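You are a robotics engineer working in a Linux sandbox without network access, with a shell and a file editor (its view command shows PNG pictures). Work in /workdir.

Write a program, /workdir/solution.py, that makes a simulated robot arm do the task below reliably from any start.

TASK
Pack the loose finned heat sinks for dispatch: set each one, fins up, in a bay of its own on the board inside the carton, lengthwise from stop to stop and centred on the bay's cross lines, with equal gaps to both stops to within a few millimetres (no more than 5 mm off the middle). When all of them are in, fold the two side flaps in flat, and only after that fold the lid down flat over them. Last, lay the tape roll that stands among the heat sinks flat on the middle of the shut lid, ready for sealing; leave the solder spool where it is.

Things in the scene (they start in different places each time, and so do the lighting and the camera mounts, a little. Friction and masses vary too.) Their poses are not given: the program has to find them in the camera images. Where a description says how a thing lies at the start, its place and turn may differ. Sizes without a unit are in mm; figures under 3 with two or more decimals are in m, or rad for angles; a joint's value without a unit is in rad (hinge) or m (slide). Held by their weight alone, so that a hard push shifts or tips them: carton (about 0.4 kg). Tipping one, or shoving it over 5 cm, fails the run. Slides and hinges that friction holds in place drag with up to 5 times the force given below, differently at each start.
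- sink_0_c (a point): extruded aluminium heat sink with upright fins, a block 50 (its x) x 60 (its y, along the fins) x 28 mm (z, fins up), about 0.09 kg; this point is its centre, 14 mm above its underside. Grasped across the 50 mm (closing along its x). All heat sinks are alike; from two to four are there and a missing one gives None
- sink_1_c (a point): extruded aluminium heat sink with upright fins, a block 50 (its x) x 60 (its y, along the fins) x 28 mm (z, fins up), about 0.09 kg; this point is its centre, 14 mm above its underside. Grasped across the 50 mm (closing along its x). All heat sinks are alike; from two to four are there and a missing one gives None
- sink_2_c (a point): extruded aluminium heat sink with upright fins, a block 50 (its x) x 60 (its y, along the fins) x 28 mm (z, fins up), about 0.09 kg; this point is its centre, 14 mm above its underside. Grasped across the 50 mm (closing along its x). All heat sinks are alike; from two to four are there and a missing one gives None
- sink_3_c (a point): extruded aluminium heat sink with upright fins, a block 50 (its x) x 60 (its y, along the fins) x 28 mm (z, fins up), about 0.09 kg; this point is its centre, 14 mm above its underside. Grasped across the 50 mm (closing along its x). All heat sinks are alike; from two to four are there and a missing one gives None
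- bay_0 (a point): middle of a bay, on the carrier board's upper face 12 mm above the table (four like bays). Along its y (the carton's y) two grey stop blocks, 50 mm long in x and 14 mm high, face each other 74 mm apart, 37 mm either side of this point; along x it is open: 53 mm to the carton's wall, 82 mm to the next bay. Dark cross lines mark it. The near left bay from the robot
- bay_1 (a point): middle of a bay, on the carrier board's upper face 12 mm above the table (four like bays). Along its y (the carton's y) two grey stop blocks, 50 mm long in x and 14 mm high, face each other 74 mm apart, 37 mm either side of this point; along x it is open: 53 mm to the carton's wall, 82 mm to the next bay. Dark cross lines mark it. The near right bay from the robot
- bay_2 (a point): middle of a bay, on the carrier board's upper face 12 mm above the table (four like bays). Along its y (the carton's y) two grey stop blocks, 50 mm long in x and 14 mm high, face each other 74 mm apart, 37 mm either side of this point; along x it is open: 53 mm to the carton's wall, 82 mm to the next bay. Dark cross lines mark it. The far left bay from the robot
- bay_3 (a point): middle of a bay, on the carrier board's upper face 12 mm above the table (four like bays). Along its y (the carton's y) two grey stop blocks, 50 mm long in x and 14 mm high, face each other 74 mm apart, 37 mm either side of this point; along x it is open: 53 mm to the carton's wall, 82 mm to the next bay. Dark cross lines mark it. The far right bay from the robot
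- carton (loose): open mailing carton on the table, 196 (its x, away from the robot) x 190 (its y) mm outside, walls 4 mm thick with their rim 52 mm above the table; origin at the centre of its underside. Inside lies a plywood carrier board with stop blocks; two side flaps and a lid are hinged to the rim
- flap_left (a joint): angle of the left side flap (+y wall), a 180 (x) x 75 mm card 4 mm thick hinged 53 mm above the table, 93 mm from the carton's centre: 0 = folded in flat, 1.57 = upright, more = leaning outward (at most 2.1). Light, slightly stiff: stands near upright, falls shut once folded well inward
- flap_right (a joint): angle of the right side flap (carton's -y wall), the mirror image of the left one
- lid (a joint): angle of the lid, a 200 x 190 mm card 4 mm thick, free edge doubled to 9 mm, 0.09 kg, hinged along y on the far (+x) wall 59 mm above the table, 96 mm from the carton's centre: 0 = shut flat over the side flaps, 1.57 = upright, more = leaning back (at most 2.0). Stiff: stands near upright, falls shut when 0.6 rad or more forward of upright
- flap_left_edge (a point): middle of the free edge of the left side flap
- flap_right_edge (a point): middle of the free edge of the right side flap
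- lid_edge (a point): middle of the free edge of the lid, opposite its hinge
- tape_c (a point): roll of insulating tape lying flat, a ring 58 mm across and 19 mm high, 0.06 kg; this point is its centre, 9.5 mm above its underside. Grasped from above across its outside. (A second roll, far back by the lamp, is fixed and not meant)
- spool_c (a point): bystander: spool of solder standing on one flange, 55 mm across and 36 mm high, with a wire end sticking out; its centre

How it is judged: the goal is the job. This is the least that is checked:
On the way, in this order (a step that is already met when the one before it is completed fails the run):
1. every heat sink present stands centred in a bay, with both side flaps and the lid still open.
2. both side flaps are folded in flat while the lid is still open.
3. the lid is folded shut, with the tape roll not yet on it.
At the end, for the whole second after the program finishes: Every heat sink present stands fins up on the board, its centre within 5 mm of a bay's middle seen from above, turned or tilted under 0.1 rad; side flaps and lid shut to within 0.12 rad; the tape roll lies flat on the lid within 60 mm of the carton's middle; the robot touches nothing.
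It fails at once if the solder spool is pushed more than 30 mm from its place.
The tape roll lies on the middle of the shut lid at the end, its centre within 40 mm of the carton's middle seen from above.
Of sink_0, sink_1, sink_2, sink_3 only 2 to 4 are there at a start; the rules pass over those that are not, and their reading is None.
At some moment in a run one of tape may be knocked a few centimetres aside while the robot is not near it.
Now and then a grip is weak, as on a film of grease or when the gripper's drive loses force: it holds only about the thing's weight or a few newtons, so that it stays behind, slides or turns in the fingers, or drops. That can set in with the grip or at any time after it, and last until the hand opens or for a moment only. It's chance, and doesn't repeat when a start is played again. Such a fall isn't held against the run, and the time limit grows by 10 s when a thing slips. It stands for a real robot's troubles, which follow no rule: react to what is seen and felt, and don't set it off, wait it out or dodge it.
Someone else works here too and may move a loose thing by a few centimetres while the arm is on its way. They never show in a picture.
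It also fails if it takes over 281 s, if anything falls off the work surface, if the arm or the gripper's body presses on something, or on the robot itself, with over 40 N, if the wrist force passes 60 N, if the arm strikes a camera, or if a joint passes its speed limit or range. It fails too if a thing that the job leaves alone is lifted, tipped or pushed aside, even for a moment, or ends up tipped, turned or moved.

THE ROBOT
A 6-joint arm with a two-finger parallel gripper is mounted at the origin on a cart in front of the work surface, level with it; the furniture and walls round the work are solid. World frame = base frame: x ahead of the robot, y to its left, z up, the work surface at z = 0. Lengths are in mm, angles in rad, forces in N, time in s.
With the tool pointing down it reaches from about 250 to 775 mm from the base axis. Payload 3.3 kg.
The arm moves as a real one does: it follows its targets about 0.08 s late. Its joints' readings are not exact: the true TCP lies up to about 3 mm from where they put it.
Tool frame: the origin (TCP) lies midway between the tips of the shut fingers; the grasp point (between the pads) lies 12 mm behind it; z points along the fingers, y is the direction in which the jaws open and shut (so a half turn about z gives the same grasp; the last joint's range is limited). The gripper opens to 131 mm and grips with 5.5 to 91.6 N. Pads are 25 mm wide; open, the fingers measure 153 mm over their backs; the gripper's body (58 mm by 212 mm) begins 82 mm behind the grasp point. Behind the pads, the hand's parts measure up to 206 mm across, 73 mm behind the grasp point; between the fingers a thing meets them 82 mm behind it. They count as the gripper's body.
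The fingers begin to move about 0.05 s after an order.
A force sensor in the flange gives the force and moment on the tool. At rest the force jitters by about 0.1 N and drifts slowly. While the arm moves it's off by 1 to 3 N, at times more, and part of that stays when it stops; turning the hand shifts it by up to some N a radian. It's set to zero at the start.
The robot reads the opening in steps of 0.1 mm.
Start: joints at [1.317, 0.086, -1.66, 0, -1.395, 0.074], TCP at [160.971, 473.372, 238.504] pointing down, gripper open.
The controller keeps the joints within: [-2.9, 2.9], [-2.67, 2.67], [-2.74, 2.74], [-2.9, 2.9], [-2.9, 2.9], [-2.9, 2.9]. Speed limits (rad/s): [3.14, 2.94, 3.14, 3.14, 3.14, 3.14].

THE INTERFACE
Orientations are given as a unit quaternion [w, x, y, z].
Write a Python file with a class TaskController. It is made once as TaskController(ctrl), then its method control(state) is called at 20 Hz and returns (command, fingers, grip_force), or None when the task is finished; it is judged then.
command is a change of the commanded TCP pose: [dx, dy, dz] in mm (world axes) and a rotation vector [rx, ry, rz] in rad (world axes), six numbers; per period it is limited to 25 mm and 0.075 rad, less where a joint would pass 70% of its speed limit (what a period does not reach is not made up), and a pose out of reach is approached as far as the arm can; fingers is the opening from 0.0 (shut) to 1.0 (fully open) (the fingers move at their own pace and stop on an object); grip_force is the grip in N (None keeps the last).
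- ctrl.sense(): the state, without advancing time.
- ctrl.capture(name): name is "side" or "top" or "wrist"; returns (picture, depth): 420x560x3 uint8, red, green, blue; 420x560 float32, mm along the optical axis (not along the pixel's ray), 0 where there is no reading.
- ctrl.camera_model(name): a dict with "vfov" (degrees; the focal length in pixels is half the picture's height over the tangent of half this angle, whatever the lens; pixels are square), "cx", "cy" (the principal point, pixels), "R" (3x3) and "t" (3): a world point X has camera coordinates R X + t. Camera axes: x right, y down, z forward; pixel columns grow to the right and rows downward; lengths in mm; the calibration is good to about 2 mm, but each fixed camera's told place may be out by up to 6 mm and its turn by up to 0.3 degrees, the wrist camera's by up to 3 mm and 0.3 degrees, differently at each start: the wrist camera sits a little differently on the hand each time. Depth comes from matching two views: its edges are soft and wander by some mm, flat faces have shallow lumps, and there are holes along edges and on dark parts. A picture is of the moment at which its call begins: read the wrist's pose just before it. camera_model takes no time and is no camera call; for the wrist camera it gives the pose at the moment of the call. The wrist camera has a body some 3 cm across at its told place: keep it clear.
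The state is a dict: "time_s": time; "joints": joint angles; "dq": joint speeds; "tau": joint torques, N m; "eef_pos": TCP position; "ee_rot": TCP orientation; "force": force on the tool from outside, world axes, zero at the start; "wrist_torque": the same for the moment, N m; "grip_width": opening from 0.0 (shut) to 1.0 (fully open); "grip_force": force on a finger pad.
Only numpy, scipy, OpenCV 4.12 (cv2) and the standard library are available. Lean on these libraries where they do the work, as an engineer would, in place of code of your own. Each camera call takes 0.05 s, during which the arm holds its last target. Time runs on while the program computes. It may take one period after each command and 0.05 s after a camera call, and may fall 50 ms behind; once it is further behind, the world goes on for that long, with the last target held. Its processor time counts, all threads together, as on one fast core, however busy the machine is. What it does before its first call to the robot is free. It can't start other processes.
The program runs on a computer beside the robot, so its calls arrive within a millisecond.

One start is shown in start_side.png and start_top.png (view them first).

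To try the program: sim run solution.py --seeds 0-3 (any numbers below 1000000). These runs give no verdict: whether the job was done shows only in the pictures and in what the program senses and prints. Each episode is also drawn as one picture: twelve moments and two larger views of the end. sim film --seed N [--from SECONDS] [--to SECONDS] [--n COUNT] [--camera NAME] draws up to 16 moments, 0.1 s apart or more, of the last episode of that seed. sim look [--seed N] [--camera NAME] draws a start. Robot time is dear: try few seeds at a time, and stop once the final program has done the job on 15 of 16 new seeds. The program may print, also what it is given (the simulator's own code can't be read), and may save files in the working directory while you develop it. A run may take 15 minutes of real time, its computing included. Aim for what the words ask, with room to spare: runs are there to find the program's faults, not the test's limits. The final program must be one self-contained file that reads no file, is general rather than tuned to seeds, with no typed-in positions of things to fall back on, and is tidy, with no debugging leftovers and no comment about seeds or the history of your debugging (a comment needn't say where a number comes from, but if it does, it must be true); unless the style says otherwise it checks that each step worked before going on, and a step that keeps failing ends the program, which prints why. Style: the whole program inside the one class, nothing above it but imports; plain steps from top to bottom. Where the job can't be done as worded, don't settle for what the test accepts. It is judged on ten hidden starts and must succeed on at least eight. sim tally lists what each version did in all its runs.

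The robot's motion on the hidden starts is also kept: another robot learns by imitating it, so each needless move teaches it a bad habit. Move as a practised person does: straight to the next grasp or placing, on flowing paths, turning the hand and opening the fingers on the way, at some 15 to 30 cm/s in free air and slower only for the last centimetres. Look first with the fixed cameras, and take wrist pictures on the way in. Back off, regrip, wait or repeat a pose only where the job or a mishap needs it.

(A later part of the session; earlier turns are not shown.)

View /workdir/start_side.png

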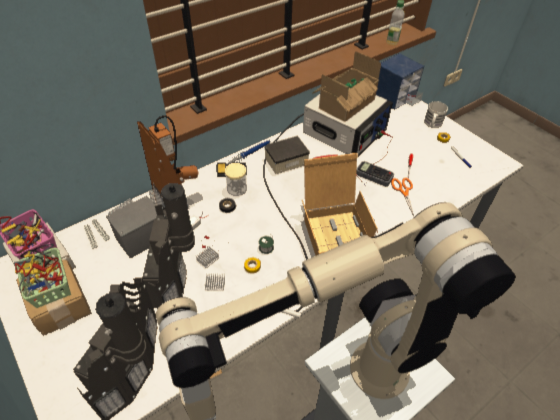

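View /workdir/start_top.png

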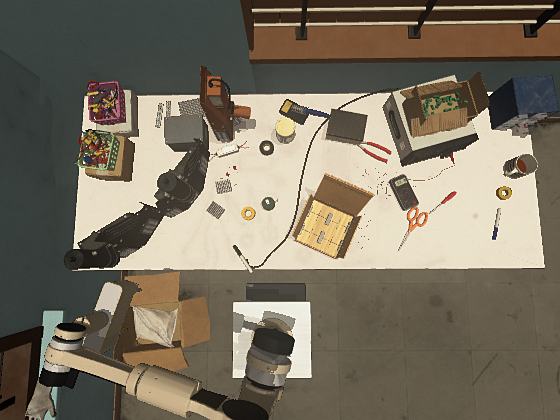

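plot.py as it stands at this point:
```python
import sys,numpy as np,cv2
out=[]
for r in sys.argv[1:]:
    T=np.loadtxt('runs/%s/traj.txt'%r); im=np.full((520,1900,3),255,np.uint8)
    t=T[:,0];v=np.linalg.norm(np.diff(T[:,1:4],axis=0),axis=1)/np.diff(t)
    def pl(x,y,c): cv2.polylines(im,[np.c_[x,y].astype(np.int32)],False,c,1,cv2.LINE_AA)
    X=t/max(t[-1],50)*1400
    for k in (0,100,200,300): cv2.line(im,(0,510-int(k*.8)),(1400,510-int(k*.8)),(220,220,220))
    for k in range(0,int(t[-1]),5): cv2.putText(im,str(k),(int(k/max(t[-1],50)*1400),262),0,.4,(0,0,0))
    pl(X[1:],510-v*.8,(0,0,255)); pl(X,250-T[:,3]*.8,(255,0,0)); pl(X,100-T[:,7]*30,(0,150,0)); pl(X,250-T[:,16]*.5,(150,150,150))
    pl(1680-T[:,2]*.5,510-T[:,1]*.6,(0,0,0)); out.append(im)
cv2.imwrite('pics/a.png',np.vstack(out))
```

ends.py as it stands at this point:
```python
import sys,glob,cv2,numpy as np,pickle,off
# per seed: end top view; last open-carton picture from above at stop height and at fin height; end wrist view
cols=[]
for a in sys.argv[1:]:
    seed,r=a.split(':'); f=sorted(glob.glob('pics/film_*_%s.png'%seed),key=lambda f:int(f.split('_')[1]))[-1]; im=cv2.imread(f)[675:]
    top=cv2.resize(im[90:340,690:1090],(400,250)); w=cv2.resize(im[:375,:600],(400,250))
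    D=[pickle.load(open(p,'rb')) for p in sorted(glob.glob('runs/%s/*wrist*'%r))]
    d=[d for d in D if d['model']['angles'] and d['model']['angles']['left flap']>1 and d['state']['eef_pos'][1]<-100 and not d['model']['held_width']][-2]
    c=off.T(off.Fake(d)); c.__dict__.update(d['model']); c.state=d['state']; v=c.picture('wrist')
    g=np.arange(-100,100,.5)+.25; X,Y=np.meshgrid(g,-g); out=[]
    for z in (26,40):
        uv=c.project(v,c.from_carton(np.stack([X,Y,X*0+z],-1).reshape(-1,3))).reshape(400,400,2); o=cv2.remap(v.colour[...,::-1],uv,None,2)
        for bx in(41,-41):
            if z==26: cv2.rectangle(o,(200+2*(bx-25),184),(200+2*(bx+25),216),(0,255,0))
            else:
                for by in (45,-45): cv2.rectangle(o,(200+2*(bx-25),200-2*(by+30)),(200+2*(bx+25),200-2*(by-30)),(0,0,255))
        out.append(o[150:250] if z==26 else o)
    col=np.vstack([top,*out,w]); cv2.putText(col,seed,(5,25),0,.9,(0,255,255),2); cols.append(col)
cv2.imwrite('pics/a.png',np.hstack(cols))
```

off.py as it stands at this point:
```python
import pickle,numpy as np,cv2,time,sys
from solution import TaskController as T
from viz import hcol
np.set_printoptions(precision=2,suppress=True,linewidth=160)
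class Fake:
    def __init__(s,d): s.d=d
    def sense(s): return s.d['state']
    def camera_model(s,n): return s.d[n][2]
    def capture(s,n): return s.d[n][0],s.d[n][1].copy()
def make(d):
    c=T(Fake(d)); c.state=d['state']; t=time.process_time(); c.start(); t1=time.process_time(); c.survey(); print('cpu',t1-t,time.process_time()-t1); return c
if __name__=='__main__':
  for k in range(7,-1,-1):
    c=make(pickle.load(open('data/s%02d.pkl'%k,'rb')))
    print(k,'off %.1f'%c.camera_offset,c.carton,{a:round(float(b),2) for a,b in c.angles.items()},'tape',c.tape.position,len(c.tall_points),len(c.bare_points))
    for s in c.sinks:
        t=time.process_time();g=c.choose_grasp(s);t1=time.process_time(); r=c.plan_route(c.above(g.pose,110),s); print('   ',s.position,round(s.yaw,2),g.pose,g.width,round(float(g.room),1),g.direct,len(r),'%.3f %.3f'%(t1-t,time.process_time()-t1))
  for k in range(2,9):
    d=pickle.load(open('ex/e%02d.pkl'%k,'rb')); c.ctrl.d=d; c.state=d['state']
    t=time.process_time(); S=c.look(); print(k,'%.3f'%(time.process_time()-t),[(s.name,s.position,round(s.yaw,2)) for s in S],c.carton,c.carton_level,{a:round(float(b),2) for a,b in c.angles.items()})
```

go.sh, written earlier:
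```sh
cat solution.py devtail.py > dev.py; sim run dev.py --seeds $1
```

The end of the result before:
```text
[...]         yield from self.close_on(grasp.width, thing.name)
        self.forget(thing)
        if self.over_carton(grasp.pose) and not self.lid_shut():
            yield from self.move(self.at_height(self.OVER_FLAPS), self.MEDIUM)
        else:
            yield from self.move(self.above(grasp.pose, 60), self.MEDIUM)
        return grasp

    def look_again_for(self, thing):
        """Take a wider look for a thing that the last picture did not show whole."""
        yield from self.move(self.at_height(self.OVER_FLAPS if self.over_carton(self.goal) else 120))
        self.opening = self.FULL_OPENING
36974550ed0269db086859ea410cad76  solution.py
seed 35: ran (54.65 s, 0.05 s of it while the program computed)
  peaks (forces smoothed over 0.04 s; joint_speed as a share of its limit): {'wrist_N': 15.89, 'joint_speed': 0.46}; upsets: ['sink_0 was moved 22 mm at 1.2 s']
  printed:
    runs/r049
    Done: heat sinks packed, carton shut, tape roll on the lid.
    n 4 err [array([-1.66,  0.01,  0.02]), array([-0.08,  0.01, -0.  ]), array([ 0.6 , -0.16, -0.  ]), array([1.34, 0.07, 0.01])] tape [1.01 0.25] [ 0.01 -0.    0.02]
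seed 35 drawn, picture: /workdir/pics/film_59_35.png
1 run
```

```bash
cd /workdir && python3 - <<'EOF'
import numpy as np
a=np.loadtxt('/workdir/runs/r049/traj.txt'); F=np.linalg.norm(a[:,13:16],axis=1)
for i in np.flatnonzero(F>6): print(a[i,0],a[i,1:10],a[i,13:17])
EOF
grep -E "picked|release|cards" runs/r049/log.txt | sed 's/array//g;s/np.float64//g' | cut -c1-150 | awk '$2!="cards"||$1>40'; grep carton runs/r049/log.txt | cut -c1-60; python3 plot.py r049
```

```text
6.8 [ 5.17769e+02 -3.60980e+02  1.05328e+02  5.19021e+02 -3.62314e+02
  8.68970e+01 -1.74700e+00  3.40000e-01  0.00000e+00] [-2.537  5.027 -2.924 49.828]
52.15 [ 490.266 -312.041   68.491  489.684 -312.766   65.511   -1.747    0.
    0.   ] [ 0.218  4.918  5.944 54.231]
52.2 [ 490.37  -312.002   67.786  490.37  -312.002   68.786   -1.747    0.
    0.   ] [-1.372  5.969 18.234 54.231]
52.25 [ 490.429 -312.026   67.73   490.37  -312.002   68.786   -1.747    0.
    0.   ] [-2.392  5.624 16.1   54.231]
52.3 [ 490.417 -312.045   67.741  490.37  -312.002   68.786   -1.747    0.
    0.   ] [-2.188  5.569 16.06  54.231]
4.15 picked namespace(pose=([416.64,  73.89,   8.68,   0.93,   0.  ,   0.  ]), height=12, width=50.0, direct=True, cost=(2.721025747780077), room=(14.
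7.65 release [ 521.49 -362.48   29.57   -1.75    0.34    0.  ] [-0.65 -0.59  0.29] [-1.49  2.63 -1.44]
14.35 picked namespace(pose=([647.44, 135.59,   9.91,  -0.32,   0.  ,   0.17]), height=12, width=60.0, direct=False, cost=(12.309904171446545), room=(
15.55 release [647.44  95.59  11.41  -0.32   0.     0.17] [0.2  0.14 0.1 ] [-0.58  0.96  0.14]
19.50 picked namespace(pose=([653.47,  97.57,   8.91,  -1.88,   0.  ,   0.  ]), height=12, width=50.0, direct=True, cost=(0.20154828938352098), room=(
22.45 release [ 536.49 -272.76   28.96   -1.75    0.36    0.  ] [ 0.14 -0.98  0.4 ] [-1.43  2.43 -1.2 ]
26.95 picked namespace(pose=([658.61,  -7.93,   9.19,   0.12,   0.  ,   0.  ]), height=12, width=50.0, direct=True, cost=(1.891006084359193), room=(62
30.05 release [ 441.53 -349.21   21.46   -1.75    0.      0.  ] [-0.41 -0.57  0.07] [-0.37  2.9  -0.44]
36.05 picked namespace(pose=([462.5 , 150.15,   8.56,  -0.26,   0.  ,   0.  ]), height=12, width=50.0, direct=True, cost=(1.570759823111324), room=(22
39.15 release [ 457.33 -260.69   20.98   -1.75    0.      0.  ] [-0.12 -0.15  0.29] [-0.5   2.1  -0.66]
44.20 cards [ 0.01 -0.    1.76]
47.30 cards [ 0.01 -0.    0.02]
50.15 picked namespace(pose=([484.43,  18.06,   2.72,  -1.75,   0.  ,   0.  ]), height=6, width=58.0, direct=True, cost=(0.0), room=(53.51741027832031
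52.25 release [ 490.37 -312.     68.79   -1.75    0.      0.  ] [ 0.06 -0.02 -1.06] [-2.39  5.62 16.1 ]
5.95 carton False [ 488.37 -311.55] -0.176 -4.1
6.70 carton True [ 490.9  -311.96] -0.174 -3.5
8.45 carton True [ 490.8  -312.28] -0.176 -2.9
20.85 carton True [ 488.73 -312.5 ] -0.176 -4.8
21.50 carton True [ 489.89 -312.45] -0.176 -3.9
23.25 carton True [ 489.68 -312.77] -0.177 -3.6
28.20 carton True [ 489.68 -312.77] -0.177 -3.6
29.05 carton True [ 489.68 -312.77] -0.177 -3.6
30.85 carton True [ 489.68 -312.77] -0.177 -3.6
37.50 carton True [ 489.68 -312.77] -0.177 -3.6
38.15 carton True [ 489.68 -312.77] -0.177 -3.6
39.95 carton True [ 489.68 -312.77] -0.177 -3.6
```

```bash
cd /workdir && cat > val.sh <<'EOF'
sh go.sh $1 | grep -v drawn | tee out.txt; cat out.txt >> final.txt; python3 ends.py $(python3 -c "
import re;t=open('out.txt').read();print(*[a+':'+b for a,b in re.findall(r'seed (\d+): .*?runs/(r\d+)',t,re.S)])")
EOF
sh val.sh 39-43
```

View /workdir/pics/a.png

```text
seed 39: ran (32.42 s, 0.27 s of it while the program computed)
  peaks (forces smoothed over 0.04 s; joint_speed as a share of its limit): {'wrist_N': 3.83, 'joint_speed': 0.39}
  printed:
    runs/r053
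    Done: heat sinks packed, carton shut, tape roll on the lid.
    n 2 err [array([ 0.38,  1.09, -0.  ]), array([1.01, 0.15, 0.01])] tape [ 0.2  -0.68] [-0.   -0.02  0.01]
seed 40: ran (30.4 s)
  peaks (forces smoothed over 0.04 s; joint_speed as a share of its limit): {'wrist_N': 3.75, 'joint_speed': 0.31}
  printed:
    runs/r052
    Done: heat sinks packed, carton shut, tape roll on the lid.
    n 2 err [array([1.43, 1.37, 0.  ]), array([-0.27,  0.68, -0.  ])] tape [0.43 1.21] [ 0.01 -0.    0.01]
seed 41: ran (38.56 s, 0.46 s of it while the program computed)
  peaks (forces smoothed over 0.04 s; joint_speed as a share of its limit): {'wrist_N': 4.92, 'joint_speed': 0.39}; upsets: ['sink_0 was moved 15 mm at 1.0 s']
  printed:
    runs/r050
    Done: heat sinks packed, carton shut, tape roll on the lid.
    n 3 err [array([-1.68,  0.66, -0.  ]), array([ 1.88, -0.15, -0.  ]), array([-0.81,  0.76, -0.01])] tape [-0.29 -0.75] [ 0.01 -0.    0.05]
seed 42: ran (47.96 s, 0.16 s of it while the program computed)
  peaks (forces smoothed over 0.04 s; joint_speed as a share of its limit): {'wrist_N': 3.87, 'joint_speed': 0.38}; upsets: ['tape knocked at 21.1 s']
  printed:
    runs/r051
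    Done: heat sinks packed, carton shut, tape roll on the lid.
    n 4 err [array([ 0.09,  0.44, -0.  ]), array([-0.73, -0.46, -0.01]), array([ 0.44,  0.54, -0.  ]), array([ 1.71,  0.7 , -0.02])] tape [-0.33  1.68] [-0.   -0.01  0.01]
seed 43: ran (32.45 s)
  peaks (forces smoothed over 0.04 s; joint_speed as a share of its limit): {'wrist_N': 3.62, 'joint_speed': 0.35}
  printed:
    runs/r054
    Done: heat sinks packed, carton shut, tape roll on the lid.
    n 2 err [array([ 0.68,  1.21, -0.01]), array([-0.55,  1.18, -0.  ])] tape [-0.34 -1.04] [0.01 0.   0.04]
5 run
```

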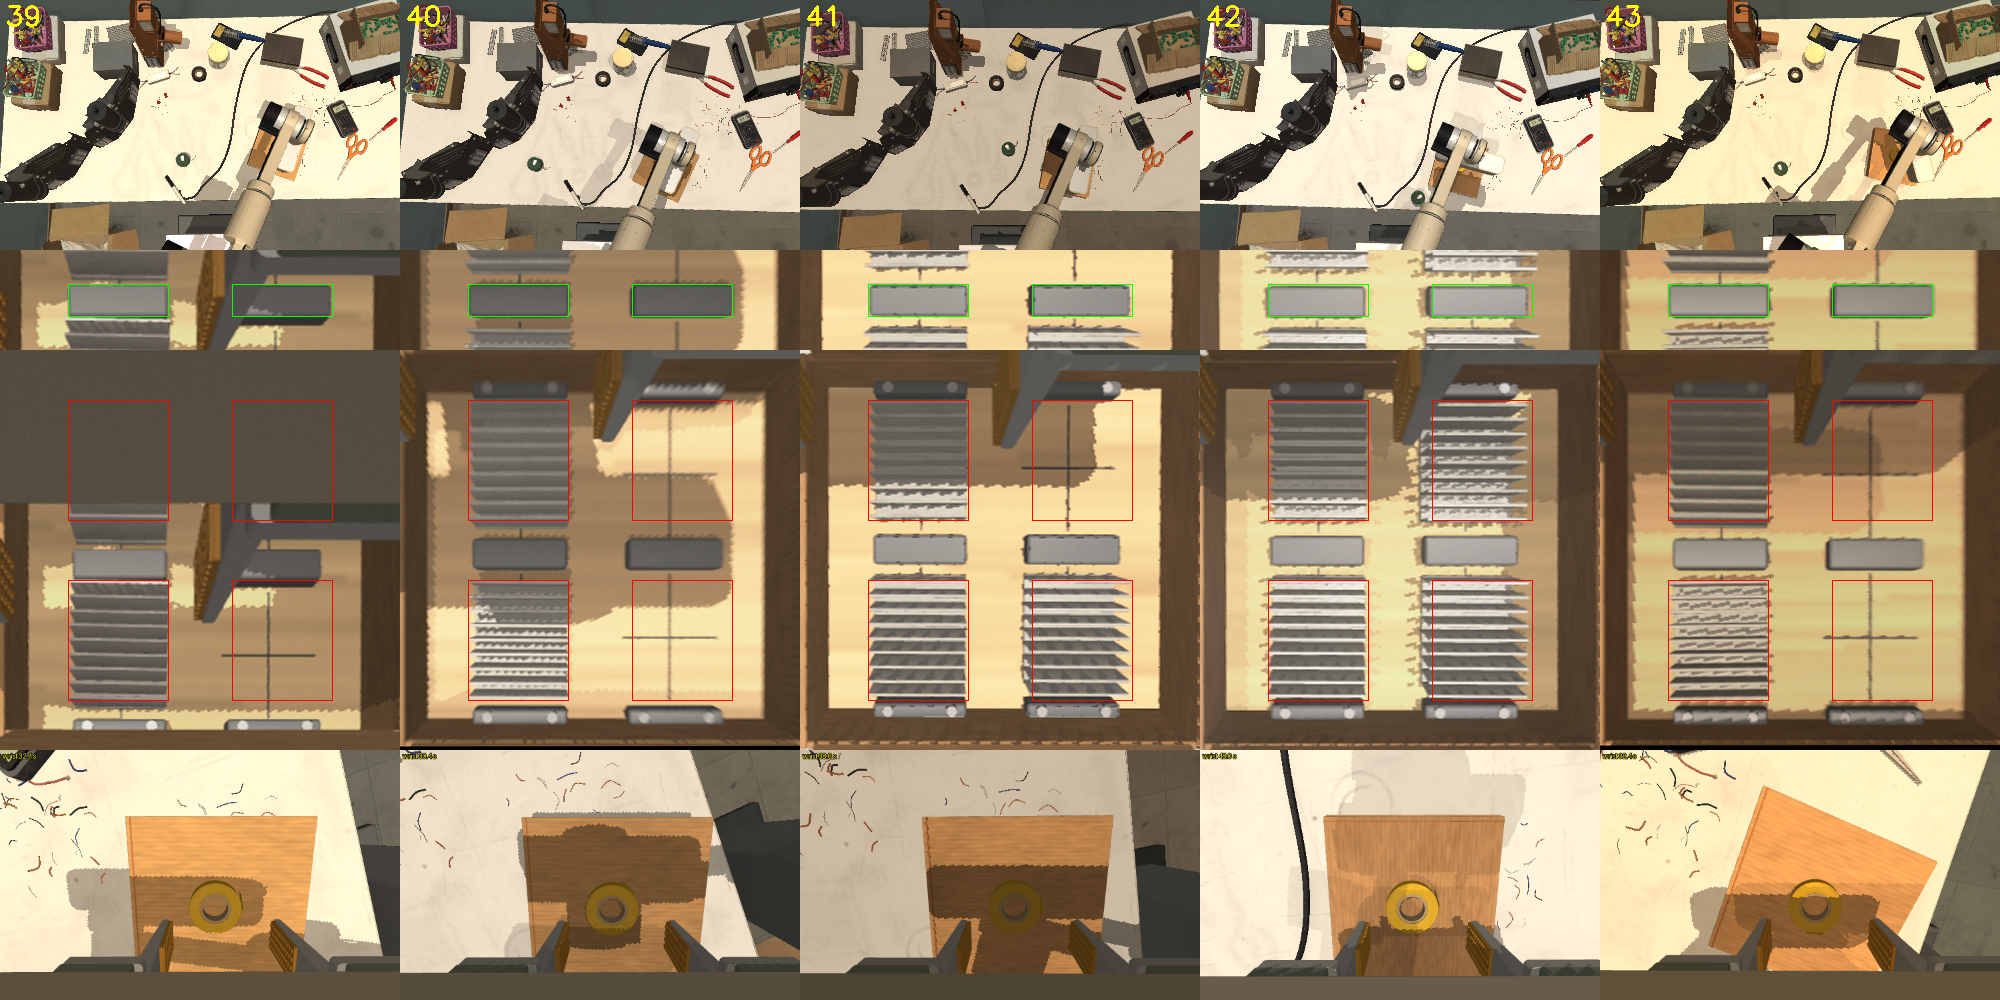

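```bash
cd /workdir && sh val.sh 44-48
```

View /workdir/pics/a.png

```text
seed 44: ran (38.61 s, 0.26 s of it while the program computed)
  peaks (forces smoothed over 0.04 s; joint_speed as a share of its limit): {'wrist_N': 4.09, 'joint_speed': 0.32}; upsets: ['tape knocked at 16.9 s']
  printed:
    runs/r056
    Done: heat sinks packed, carton shut, tape roll on the lid.
    n 3 err [array([ 0.18,  1.76, -0.01]), array([ 0.3 ,  2.12, -0.01]), array([-1.63, -0.25,  0.  ])] tape [-0.25  0.98] [ 0.   -0.01  0.04]
seed 45: ran (44.06 s, 0.16 s of it while the program computed)
  peaks (forces smoothed over 0.04 s; joint_speed as a share of its limit): {'wrist_N': 4.03, 'joint_speed': 0.3}
  printed:
    runs/r055
    5.2 s: the load slipped out of the fingers
    Done: heat sinks packed, carton shut, tape roll on the lid.
    n 3 err [array([-1.18,  0.8 ,  0.01]), array([ 0.23,  0.79, -0.01]), array([0.54, 1.14, 0.01])] tape [0.43 0.72] [ 0.01 -0.    0.03]
seed 46: ran (49.22 s, 0.22 s of it while the program computed)
  peaks (forces smoothed over 0.04 s; joint_speed as a share of its limit): {'wrist_N': 4.53, 'joint_speed': 0.41}; upsets: ['tape knocked at 30.7 s']
  printed:
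    runs/r058
    Done: heat sinks packed, carton shut, tape roll on the lid.
    n 4 err [array([-0.53,  0.9 , -0.  ]), array([-1.52, -0.05,  0.01]), array([ 0.8 , -1.36, -0.  ]), array([ 1.29, -0.3 ,  0.  ])] tape [0.22 0.91] [0.01 0.   0.02]
seed 47: ran (31.82 s, 0.23 s of it while the program computed)
  peaks (forces smoothed over 0.04 s; joint_speed as a share of its limit): {'wrist_N': 3.99, 'joint_speed': 0.35}
  printed:
    runs/r057
    Done: heat sinks packed, carton shut, tape roll on the lid.
    n 2 err [array([-0.94,  1.03, -0.  ]), array([-1.61,  1.15,  0.  ])] tape [-1.08 -0.47] [0.02 0.01 0.02]
seed 48: ran (47.13 s, 0.12 s of it while the program computed)
  peaks (forces smoothed over 0.04 s; joint_speed as a share of its limit): {'wrist_N': 3.76, 'joint_speed': 0.37}; upsets: ['sink_0 was moved 16 mm at 1.4 s']
  printed:
    runs/r059
    Done: heat sinks packed, carton shut, tape roll on the lid.
    n 4 err [array([-0.33,  0.02,  0.01]), array([-0.13,  0.57,  0.  ]), array([0.07, 0.06, 0.01]), array([ 0.45, -0.07,  0.  ])] tape [-0.65  1.06] [0.   0.   0.04]
5 run
```

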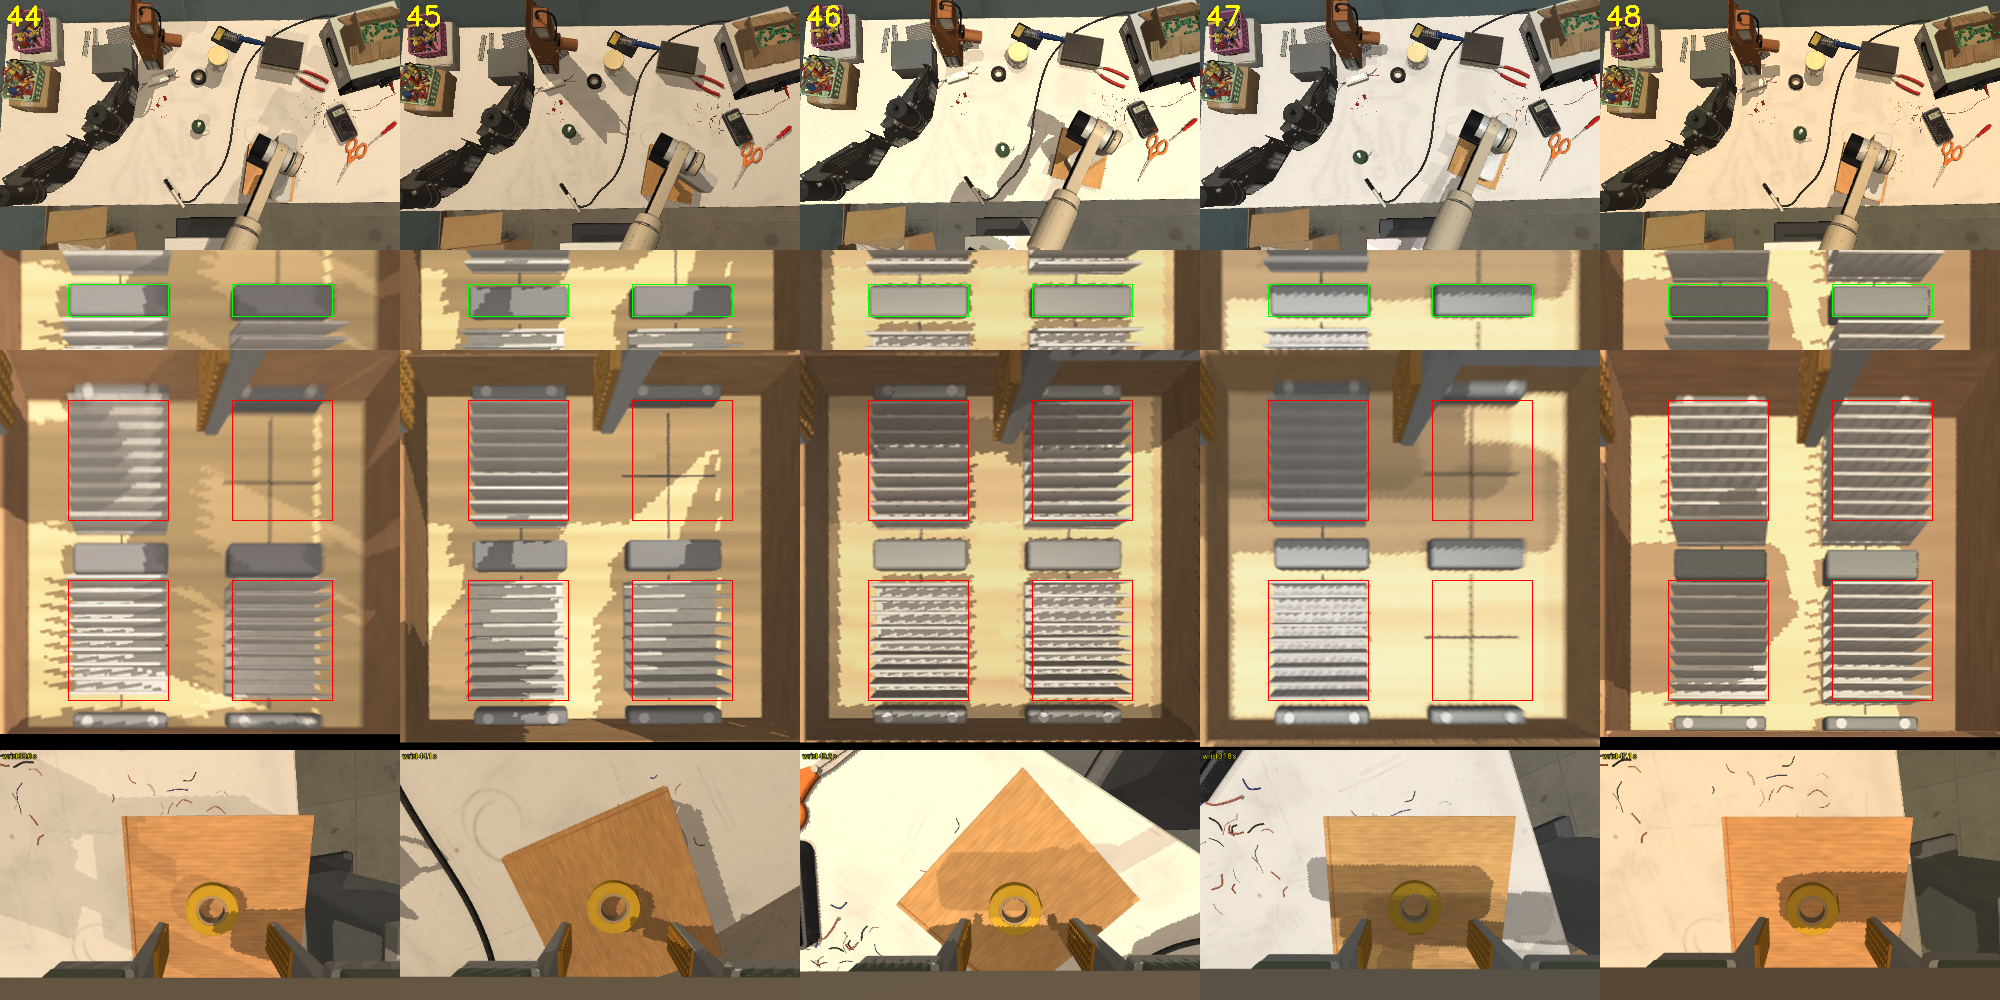

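```bash
cd /workdir && sim run solution.py --seeds 49-54 | grep -v drawn; python3 - <<'EOF'
import cv2,glob,numpy as np
ims=[]
for s in range(49,55):
    im=cv2.imread(sorted(glob.glob('/workdir/pics/film_*_%d.png'%s))[-1])[675:]
    col=np.vstack([cv2.resize(im[90:340,690:1090],(600,375)),im[:350,:600]]); cv2.putText(col,str(s),(5,25),0,.9,(0,255,255),2); ims.append(col)
cv2.imwrite('/workdir/pics/a.png',np.vstack([np.hstack(ims[:3]),np.hstack(ims[3:])]))
EOF
sim tally | tail -8; md5sum solution.py; wc -l solution.py
```

View /workdir/pics/a.png

```text
seed 49: ran (31.45 s, 0.05 s of it while the program computed)
  peaks (forces smoothed over 0.04 s; joint_speed as a share of its limit): {'wrist_N': 3.78, 'joint_speed': 0.36}; upsets: ['sink_0 was moved 26 mm at 1.6 s']
  printed:
    Done: heat sinks packed, carton shut, tape roll on the lid.
seed 50: ran (39.25 s, 0.25 s of it while the program computed)
  peaks (forces smoothed over 0.04 s; joint_speed as a share of its limit): {'wrist_N': 3.67, 'joint_speed': 0.31}
  printed:
    Done: heat sinks packed, carton shut, tape roll on the lid.
seed 51: ran (41.19 s, 0.19 s of it while the program computed)
  peaks (forces smoothed over 0.04 s; joint_speed as a share of its limit): {'wrist_N': 3.64, 'joint_speed': 0.36}
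  printed:
    19.5 s: the load slipped out of the fingers
    Done: heat sinks packed, carton shut, tape roll on the lid.
seed 52: ran (32.07 s, 0.07 s of it while the program computed)
  peaks (forces smoothed over 0.04 s; joint_speed as a share of its limit): {'wrist_N': 10.61, 'joint_speed': 0.32}
  printed:
    Done: heat sinks packed, carton shut, tape roll on the lid.
seed 53: ran (47.36 s, 0.16 s of it while the program computed)
  peaks (forces smoothed over 0.04 s; joint_speed as a share of its limit): {'wrist_N': 3.69, 'joint_speed': 0.41}
  printed:
    Done: heat sinks packed, carton shut, tape roll on the lid.
seed 54: ran (30.75 s)
  peaks (forces smoothed over 0.04 s; joint_speed as a share of its limit): {'wrist_N': 3.74, 'joint_speed': 0.37}; upsets: ['sink_0 was moved 30 mm at 1.8 s', 'tape knocked at 15.8 s']
  printed:
    Done: heat sinks packed, carton shut, tape roll on the lid.
6 run
version 11, devi.py: 1 runs, on seeds 13; peak wrist force 3 N, highest fall 102 mm, largest shift of a thing to be left alone 0 mm
version 12, devi.py: 1 runs, on seeds 14; peak wrist force 4 N, highest fall 2 mm, largest shift of a thing to be left alone 8 mm
version 13, devi.py: 1 runs, on seeds 13; peak wrist force 10 N, highest fall 102 mm, largest shift of a thing to be left alone 0 mm
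version 14, dev.py: 4 runs, on seeds 15-18; peak wrist force 18 N, highest fall 3 mm, largest shift of a thing to be left alone 0 mm
version 15, dev.py: 10 runs, on seeds 19-28; peak wrist force 7 N, highest fall 3 mm, largest shift of a thing to be left alone 0 mm
version 16, dev.py: 10 runs, on seeds 29-38; peak wrist force 27 N, highest fall 3 mm, largest shift of a thing to be left alone 0 mm
version 17, dev.py: 11 runs, on seeds 35,39-48; peak wrist force 16 N, highest fall 3 mm, largest shift of a thing to be left alone 0 mm
version 18, solution.py as it stands: 6 runs, on seeds 49-54; peak wrist force 11 N, highest fall 3 mm, largest shift of a thing to be left alone 0 mm
36974550ed0269db086859ea410cad76  solution.py
1305 solution.py
```

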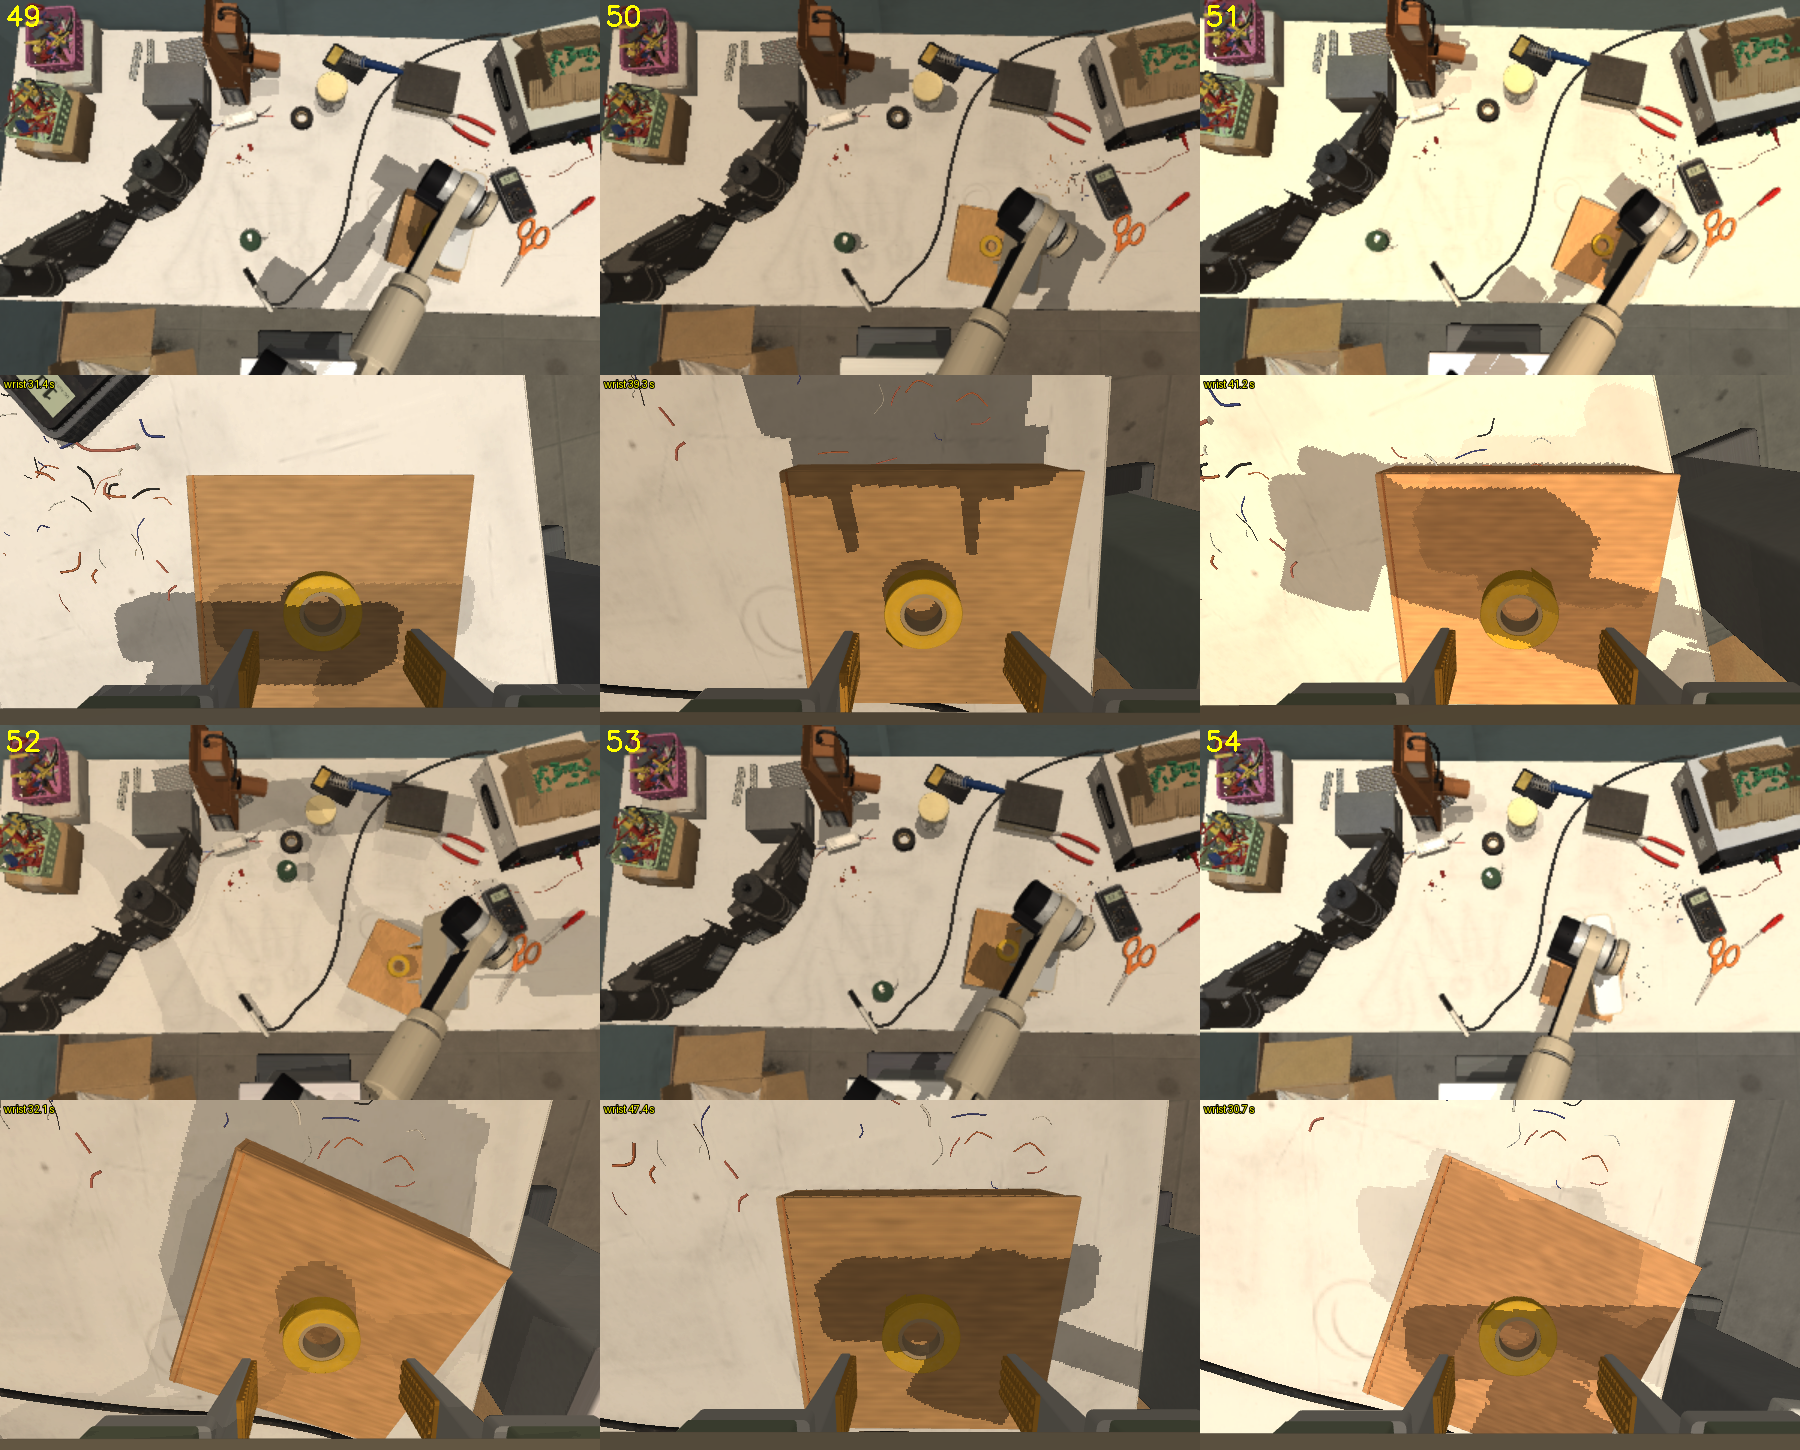

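```bash
cd /workdir && sim tally | sed -n 10,12p; cat > sp.py <<'EOF'
import glob
from off import *
for f in sorted(glob.glob('runs/r023/*wrist*'))[1:]:
    d=pickle.load(open(f,'rb')); c=T(Fake(d)); c.__dict__.update(d['model']); c.state=d['state']; v=c.picture('wrist'); z=v.points[...,2]; col=v.colour.astype(int)
    m=(z>30)&(z<42)&(col[...,0]<.83*col[...,1])
    for p in c.blobs(m,500):
        q=c.fit_rectangle(v.points[p]); print(f[10:16],q[0],np.round(q[2:]),'hand',d['state']['eef_pos'].round())
EOF
python3 sp.py; grep -E "picked" runs/r023/log.txt | sed 's/array//g;s/np.float64//g'| cut -c1-220
```

```text
version 15, dev.py: 10 runs, on seeds 19-28; peak wrist force 7 N, highest fall 3 mm, largest shift of a thing to be left alone 0 mm
version 16, dev.py: 10 runs, on seeds 29-38; peak wrist force 27 N, highest fall 3 mm, largest shift of a thing to be left alone 0 mm
version 17, dev.py: 11 runs, on seeds 35,39-48; peak wrist force 16 N, highest fall 3 mm, largest shift of a thing to be left alone 0 mm
027.66 [535.61 154.94] [50. 47.] hand [322. 112. 122.]
028.01 [515.66 153.28] [38.  9.] hand [321. 121.  74.]
028.76 [532.61 154.56] [50. 40.] hand [320. 121. 119.]
029.26 [532.85 154.74] [51. 41.] hand [320. 121. 120.]
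030.46 [540.69 171.24] [47. 27.] hand [518.   7. 124.]
030.86 [547.37 156.34] [50. 31.] hand [525.   2.  71.]
4.50 picked namespace(pose=([398.29, 239.91,  12.25,  -1.28,   0.  ,   0.  ]), height=12, width=50.0, direct=True, cost=(0.5171326359678503), room=(20.606369018554688))
12.55 picked namespace(pose=([ 469.61, -285.19,   27.4 ,   -1.76,    0.36,    0.  ]), height=15.6, width=50.0, direct=True, cost=(3.1540605834452995), room=(8.868755340576172))
18.26 picked namespace(pose=([491.17, -19.33,  12.4 ,  -1.95,   0.  ,   0.  ]), height=12, width=60.0, direct=False, cost=(10.264341399144786), room=(42.53345489501953))
22.66 picked namespace(pose=([622.51,  51.43,  12.72,  -2.23,   0.  ,   0.  ]), height=12, width=50.0, direct=True, cost=(0.4587464995032535), room=(39.485260009765625))
32.36 picked namespace(pose=([522.15,  -0.79,  12.55,  -0.37,   0.  ,   0.  ]), height=12, width=50.0, direct=True, cost=(1.4640556292505087), room=(17.966232299804688))
39.76 picked namespace(pose=([ 377.63, -267.08,   25.53,   -1.78,   -0.12,    0.  ]), height=13.2, width=50.0, direct=True, cost=(2.7683457630061583), room=(5.456501007080078))
46.06 picked namespace(pose=([624.86, 146.92,  13.31,  -0.41,   0.  ,   0.17]), height=12, width=50.0, direct=True, cost=(2.2426800236583233), room=(25.531482696533203))
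60.66 picked namespace(pose=([535.94, 211.84,   9.8 ,  -1.78,   0.  ,   0.3 ]), height=8.4, width=58.0, direct=True, cost=(3.223545551300049), room=(7.105817794799805))
```

```bash
cd /workdir && sim tally; head -12 solution.py; grep -nE "open\(|seed|pickle|print\(" solution.py
```

```text
versions 1-6: 20 runs
version 7, dev.py: 4 runs, on seeds 2-3,7-8; peak wrist force 4 N, highest fall 3 mm, largest shift of a thing to be left alone 0 mm
version 8, devi.py: 3 runs, on seeds 9-11; peak wrist force 27 N, highest fall 70 mm, largest shift of a thing to be left alone 2 mm
version 9, devi.py: 3 runs, on seeds 12-14; peak wrist force 62 N, highest fall 55 mm, largest shift of a thing to be left alone 1 mm
version 10, devi.py: 1 runs, on seeds 14; peak wrist force 32 N, highest fall 2 mm, largest shift of a thing to be left alone 1 mm
version 11, devi.py: 1 runs, on seeds 13; peak wrist force 3 N, highest fall 102 mm, largest shift of a thing to be left alone 0 mm
version 12, devi.py: 1 runs, on seeds 14; peak wrist force 4 N, highest fall 2 mm, largest shift of a thing to be left alone 8 mm
version 13, devi.py: 1 runs, on seeds 13; peak wrist force 10 N, highest fall 102 mm, largest shift of a thing to be left alone 0 mm
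version 14, dev.py: 4 runs, on seeds 15-18; peak wrist force 18 N, highest fall 3 mm, largest shift of a thing to be left alone 0 mm
version 15, dev.py: 10 runs, on seeds 19-28; peak wrist force 7 N, highest fall 3 mm, largest shift of a thing to be left alone 0 mm
version 16, dev.py: 10 runs, on seeds 29-38; peak wrist force 27 N, highest fall 3 mm, largest shift of a thing to be left alone 0 mm
version 17, dev.py: 11 runs, on seeds 35,39-48; peak wrist force 16 N, highest fall 3 mm, largest shift of a thing to be left alone 0 mm
version 18, solution.py as it stands: 6 runs, on seeds 49-54; peak wrist force 11 N, highest fall 3 mm, largest shift of a thing to be left alone 0 mm
from collections import deque
from contextlib import suppress
from functools import reduce
from itertools import product
from types import SimpleNamespace

import cv2
import numpy as np
from scipy.signal import fftconvolve
from scipy.spatial.transform import Rotation


68:            print("Done: heat sinks packed, carton shut, tape roll on the lid.")
70:            print(f"Stopped: {reason}")
138:            yield from self.set_in_the_open(sink, grasp)
274:    def set_in_the_open(self, sink, grasp):
316:        print(f"{self.state['time_s']:.1f} s: {mishap}")
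```

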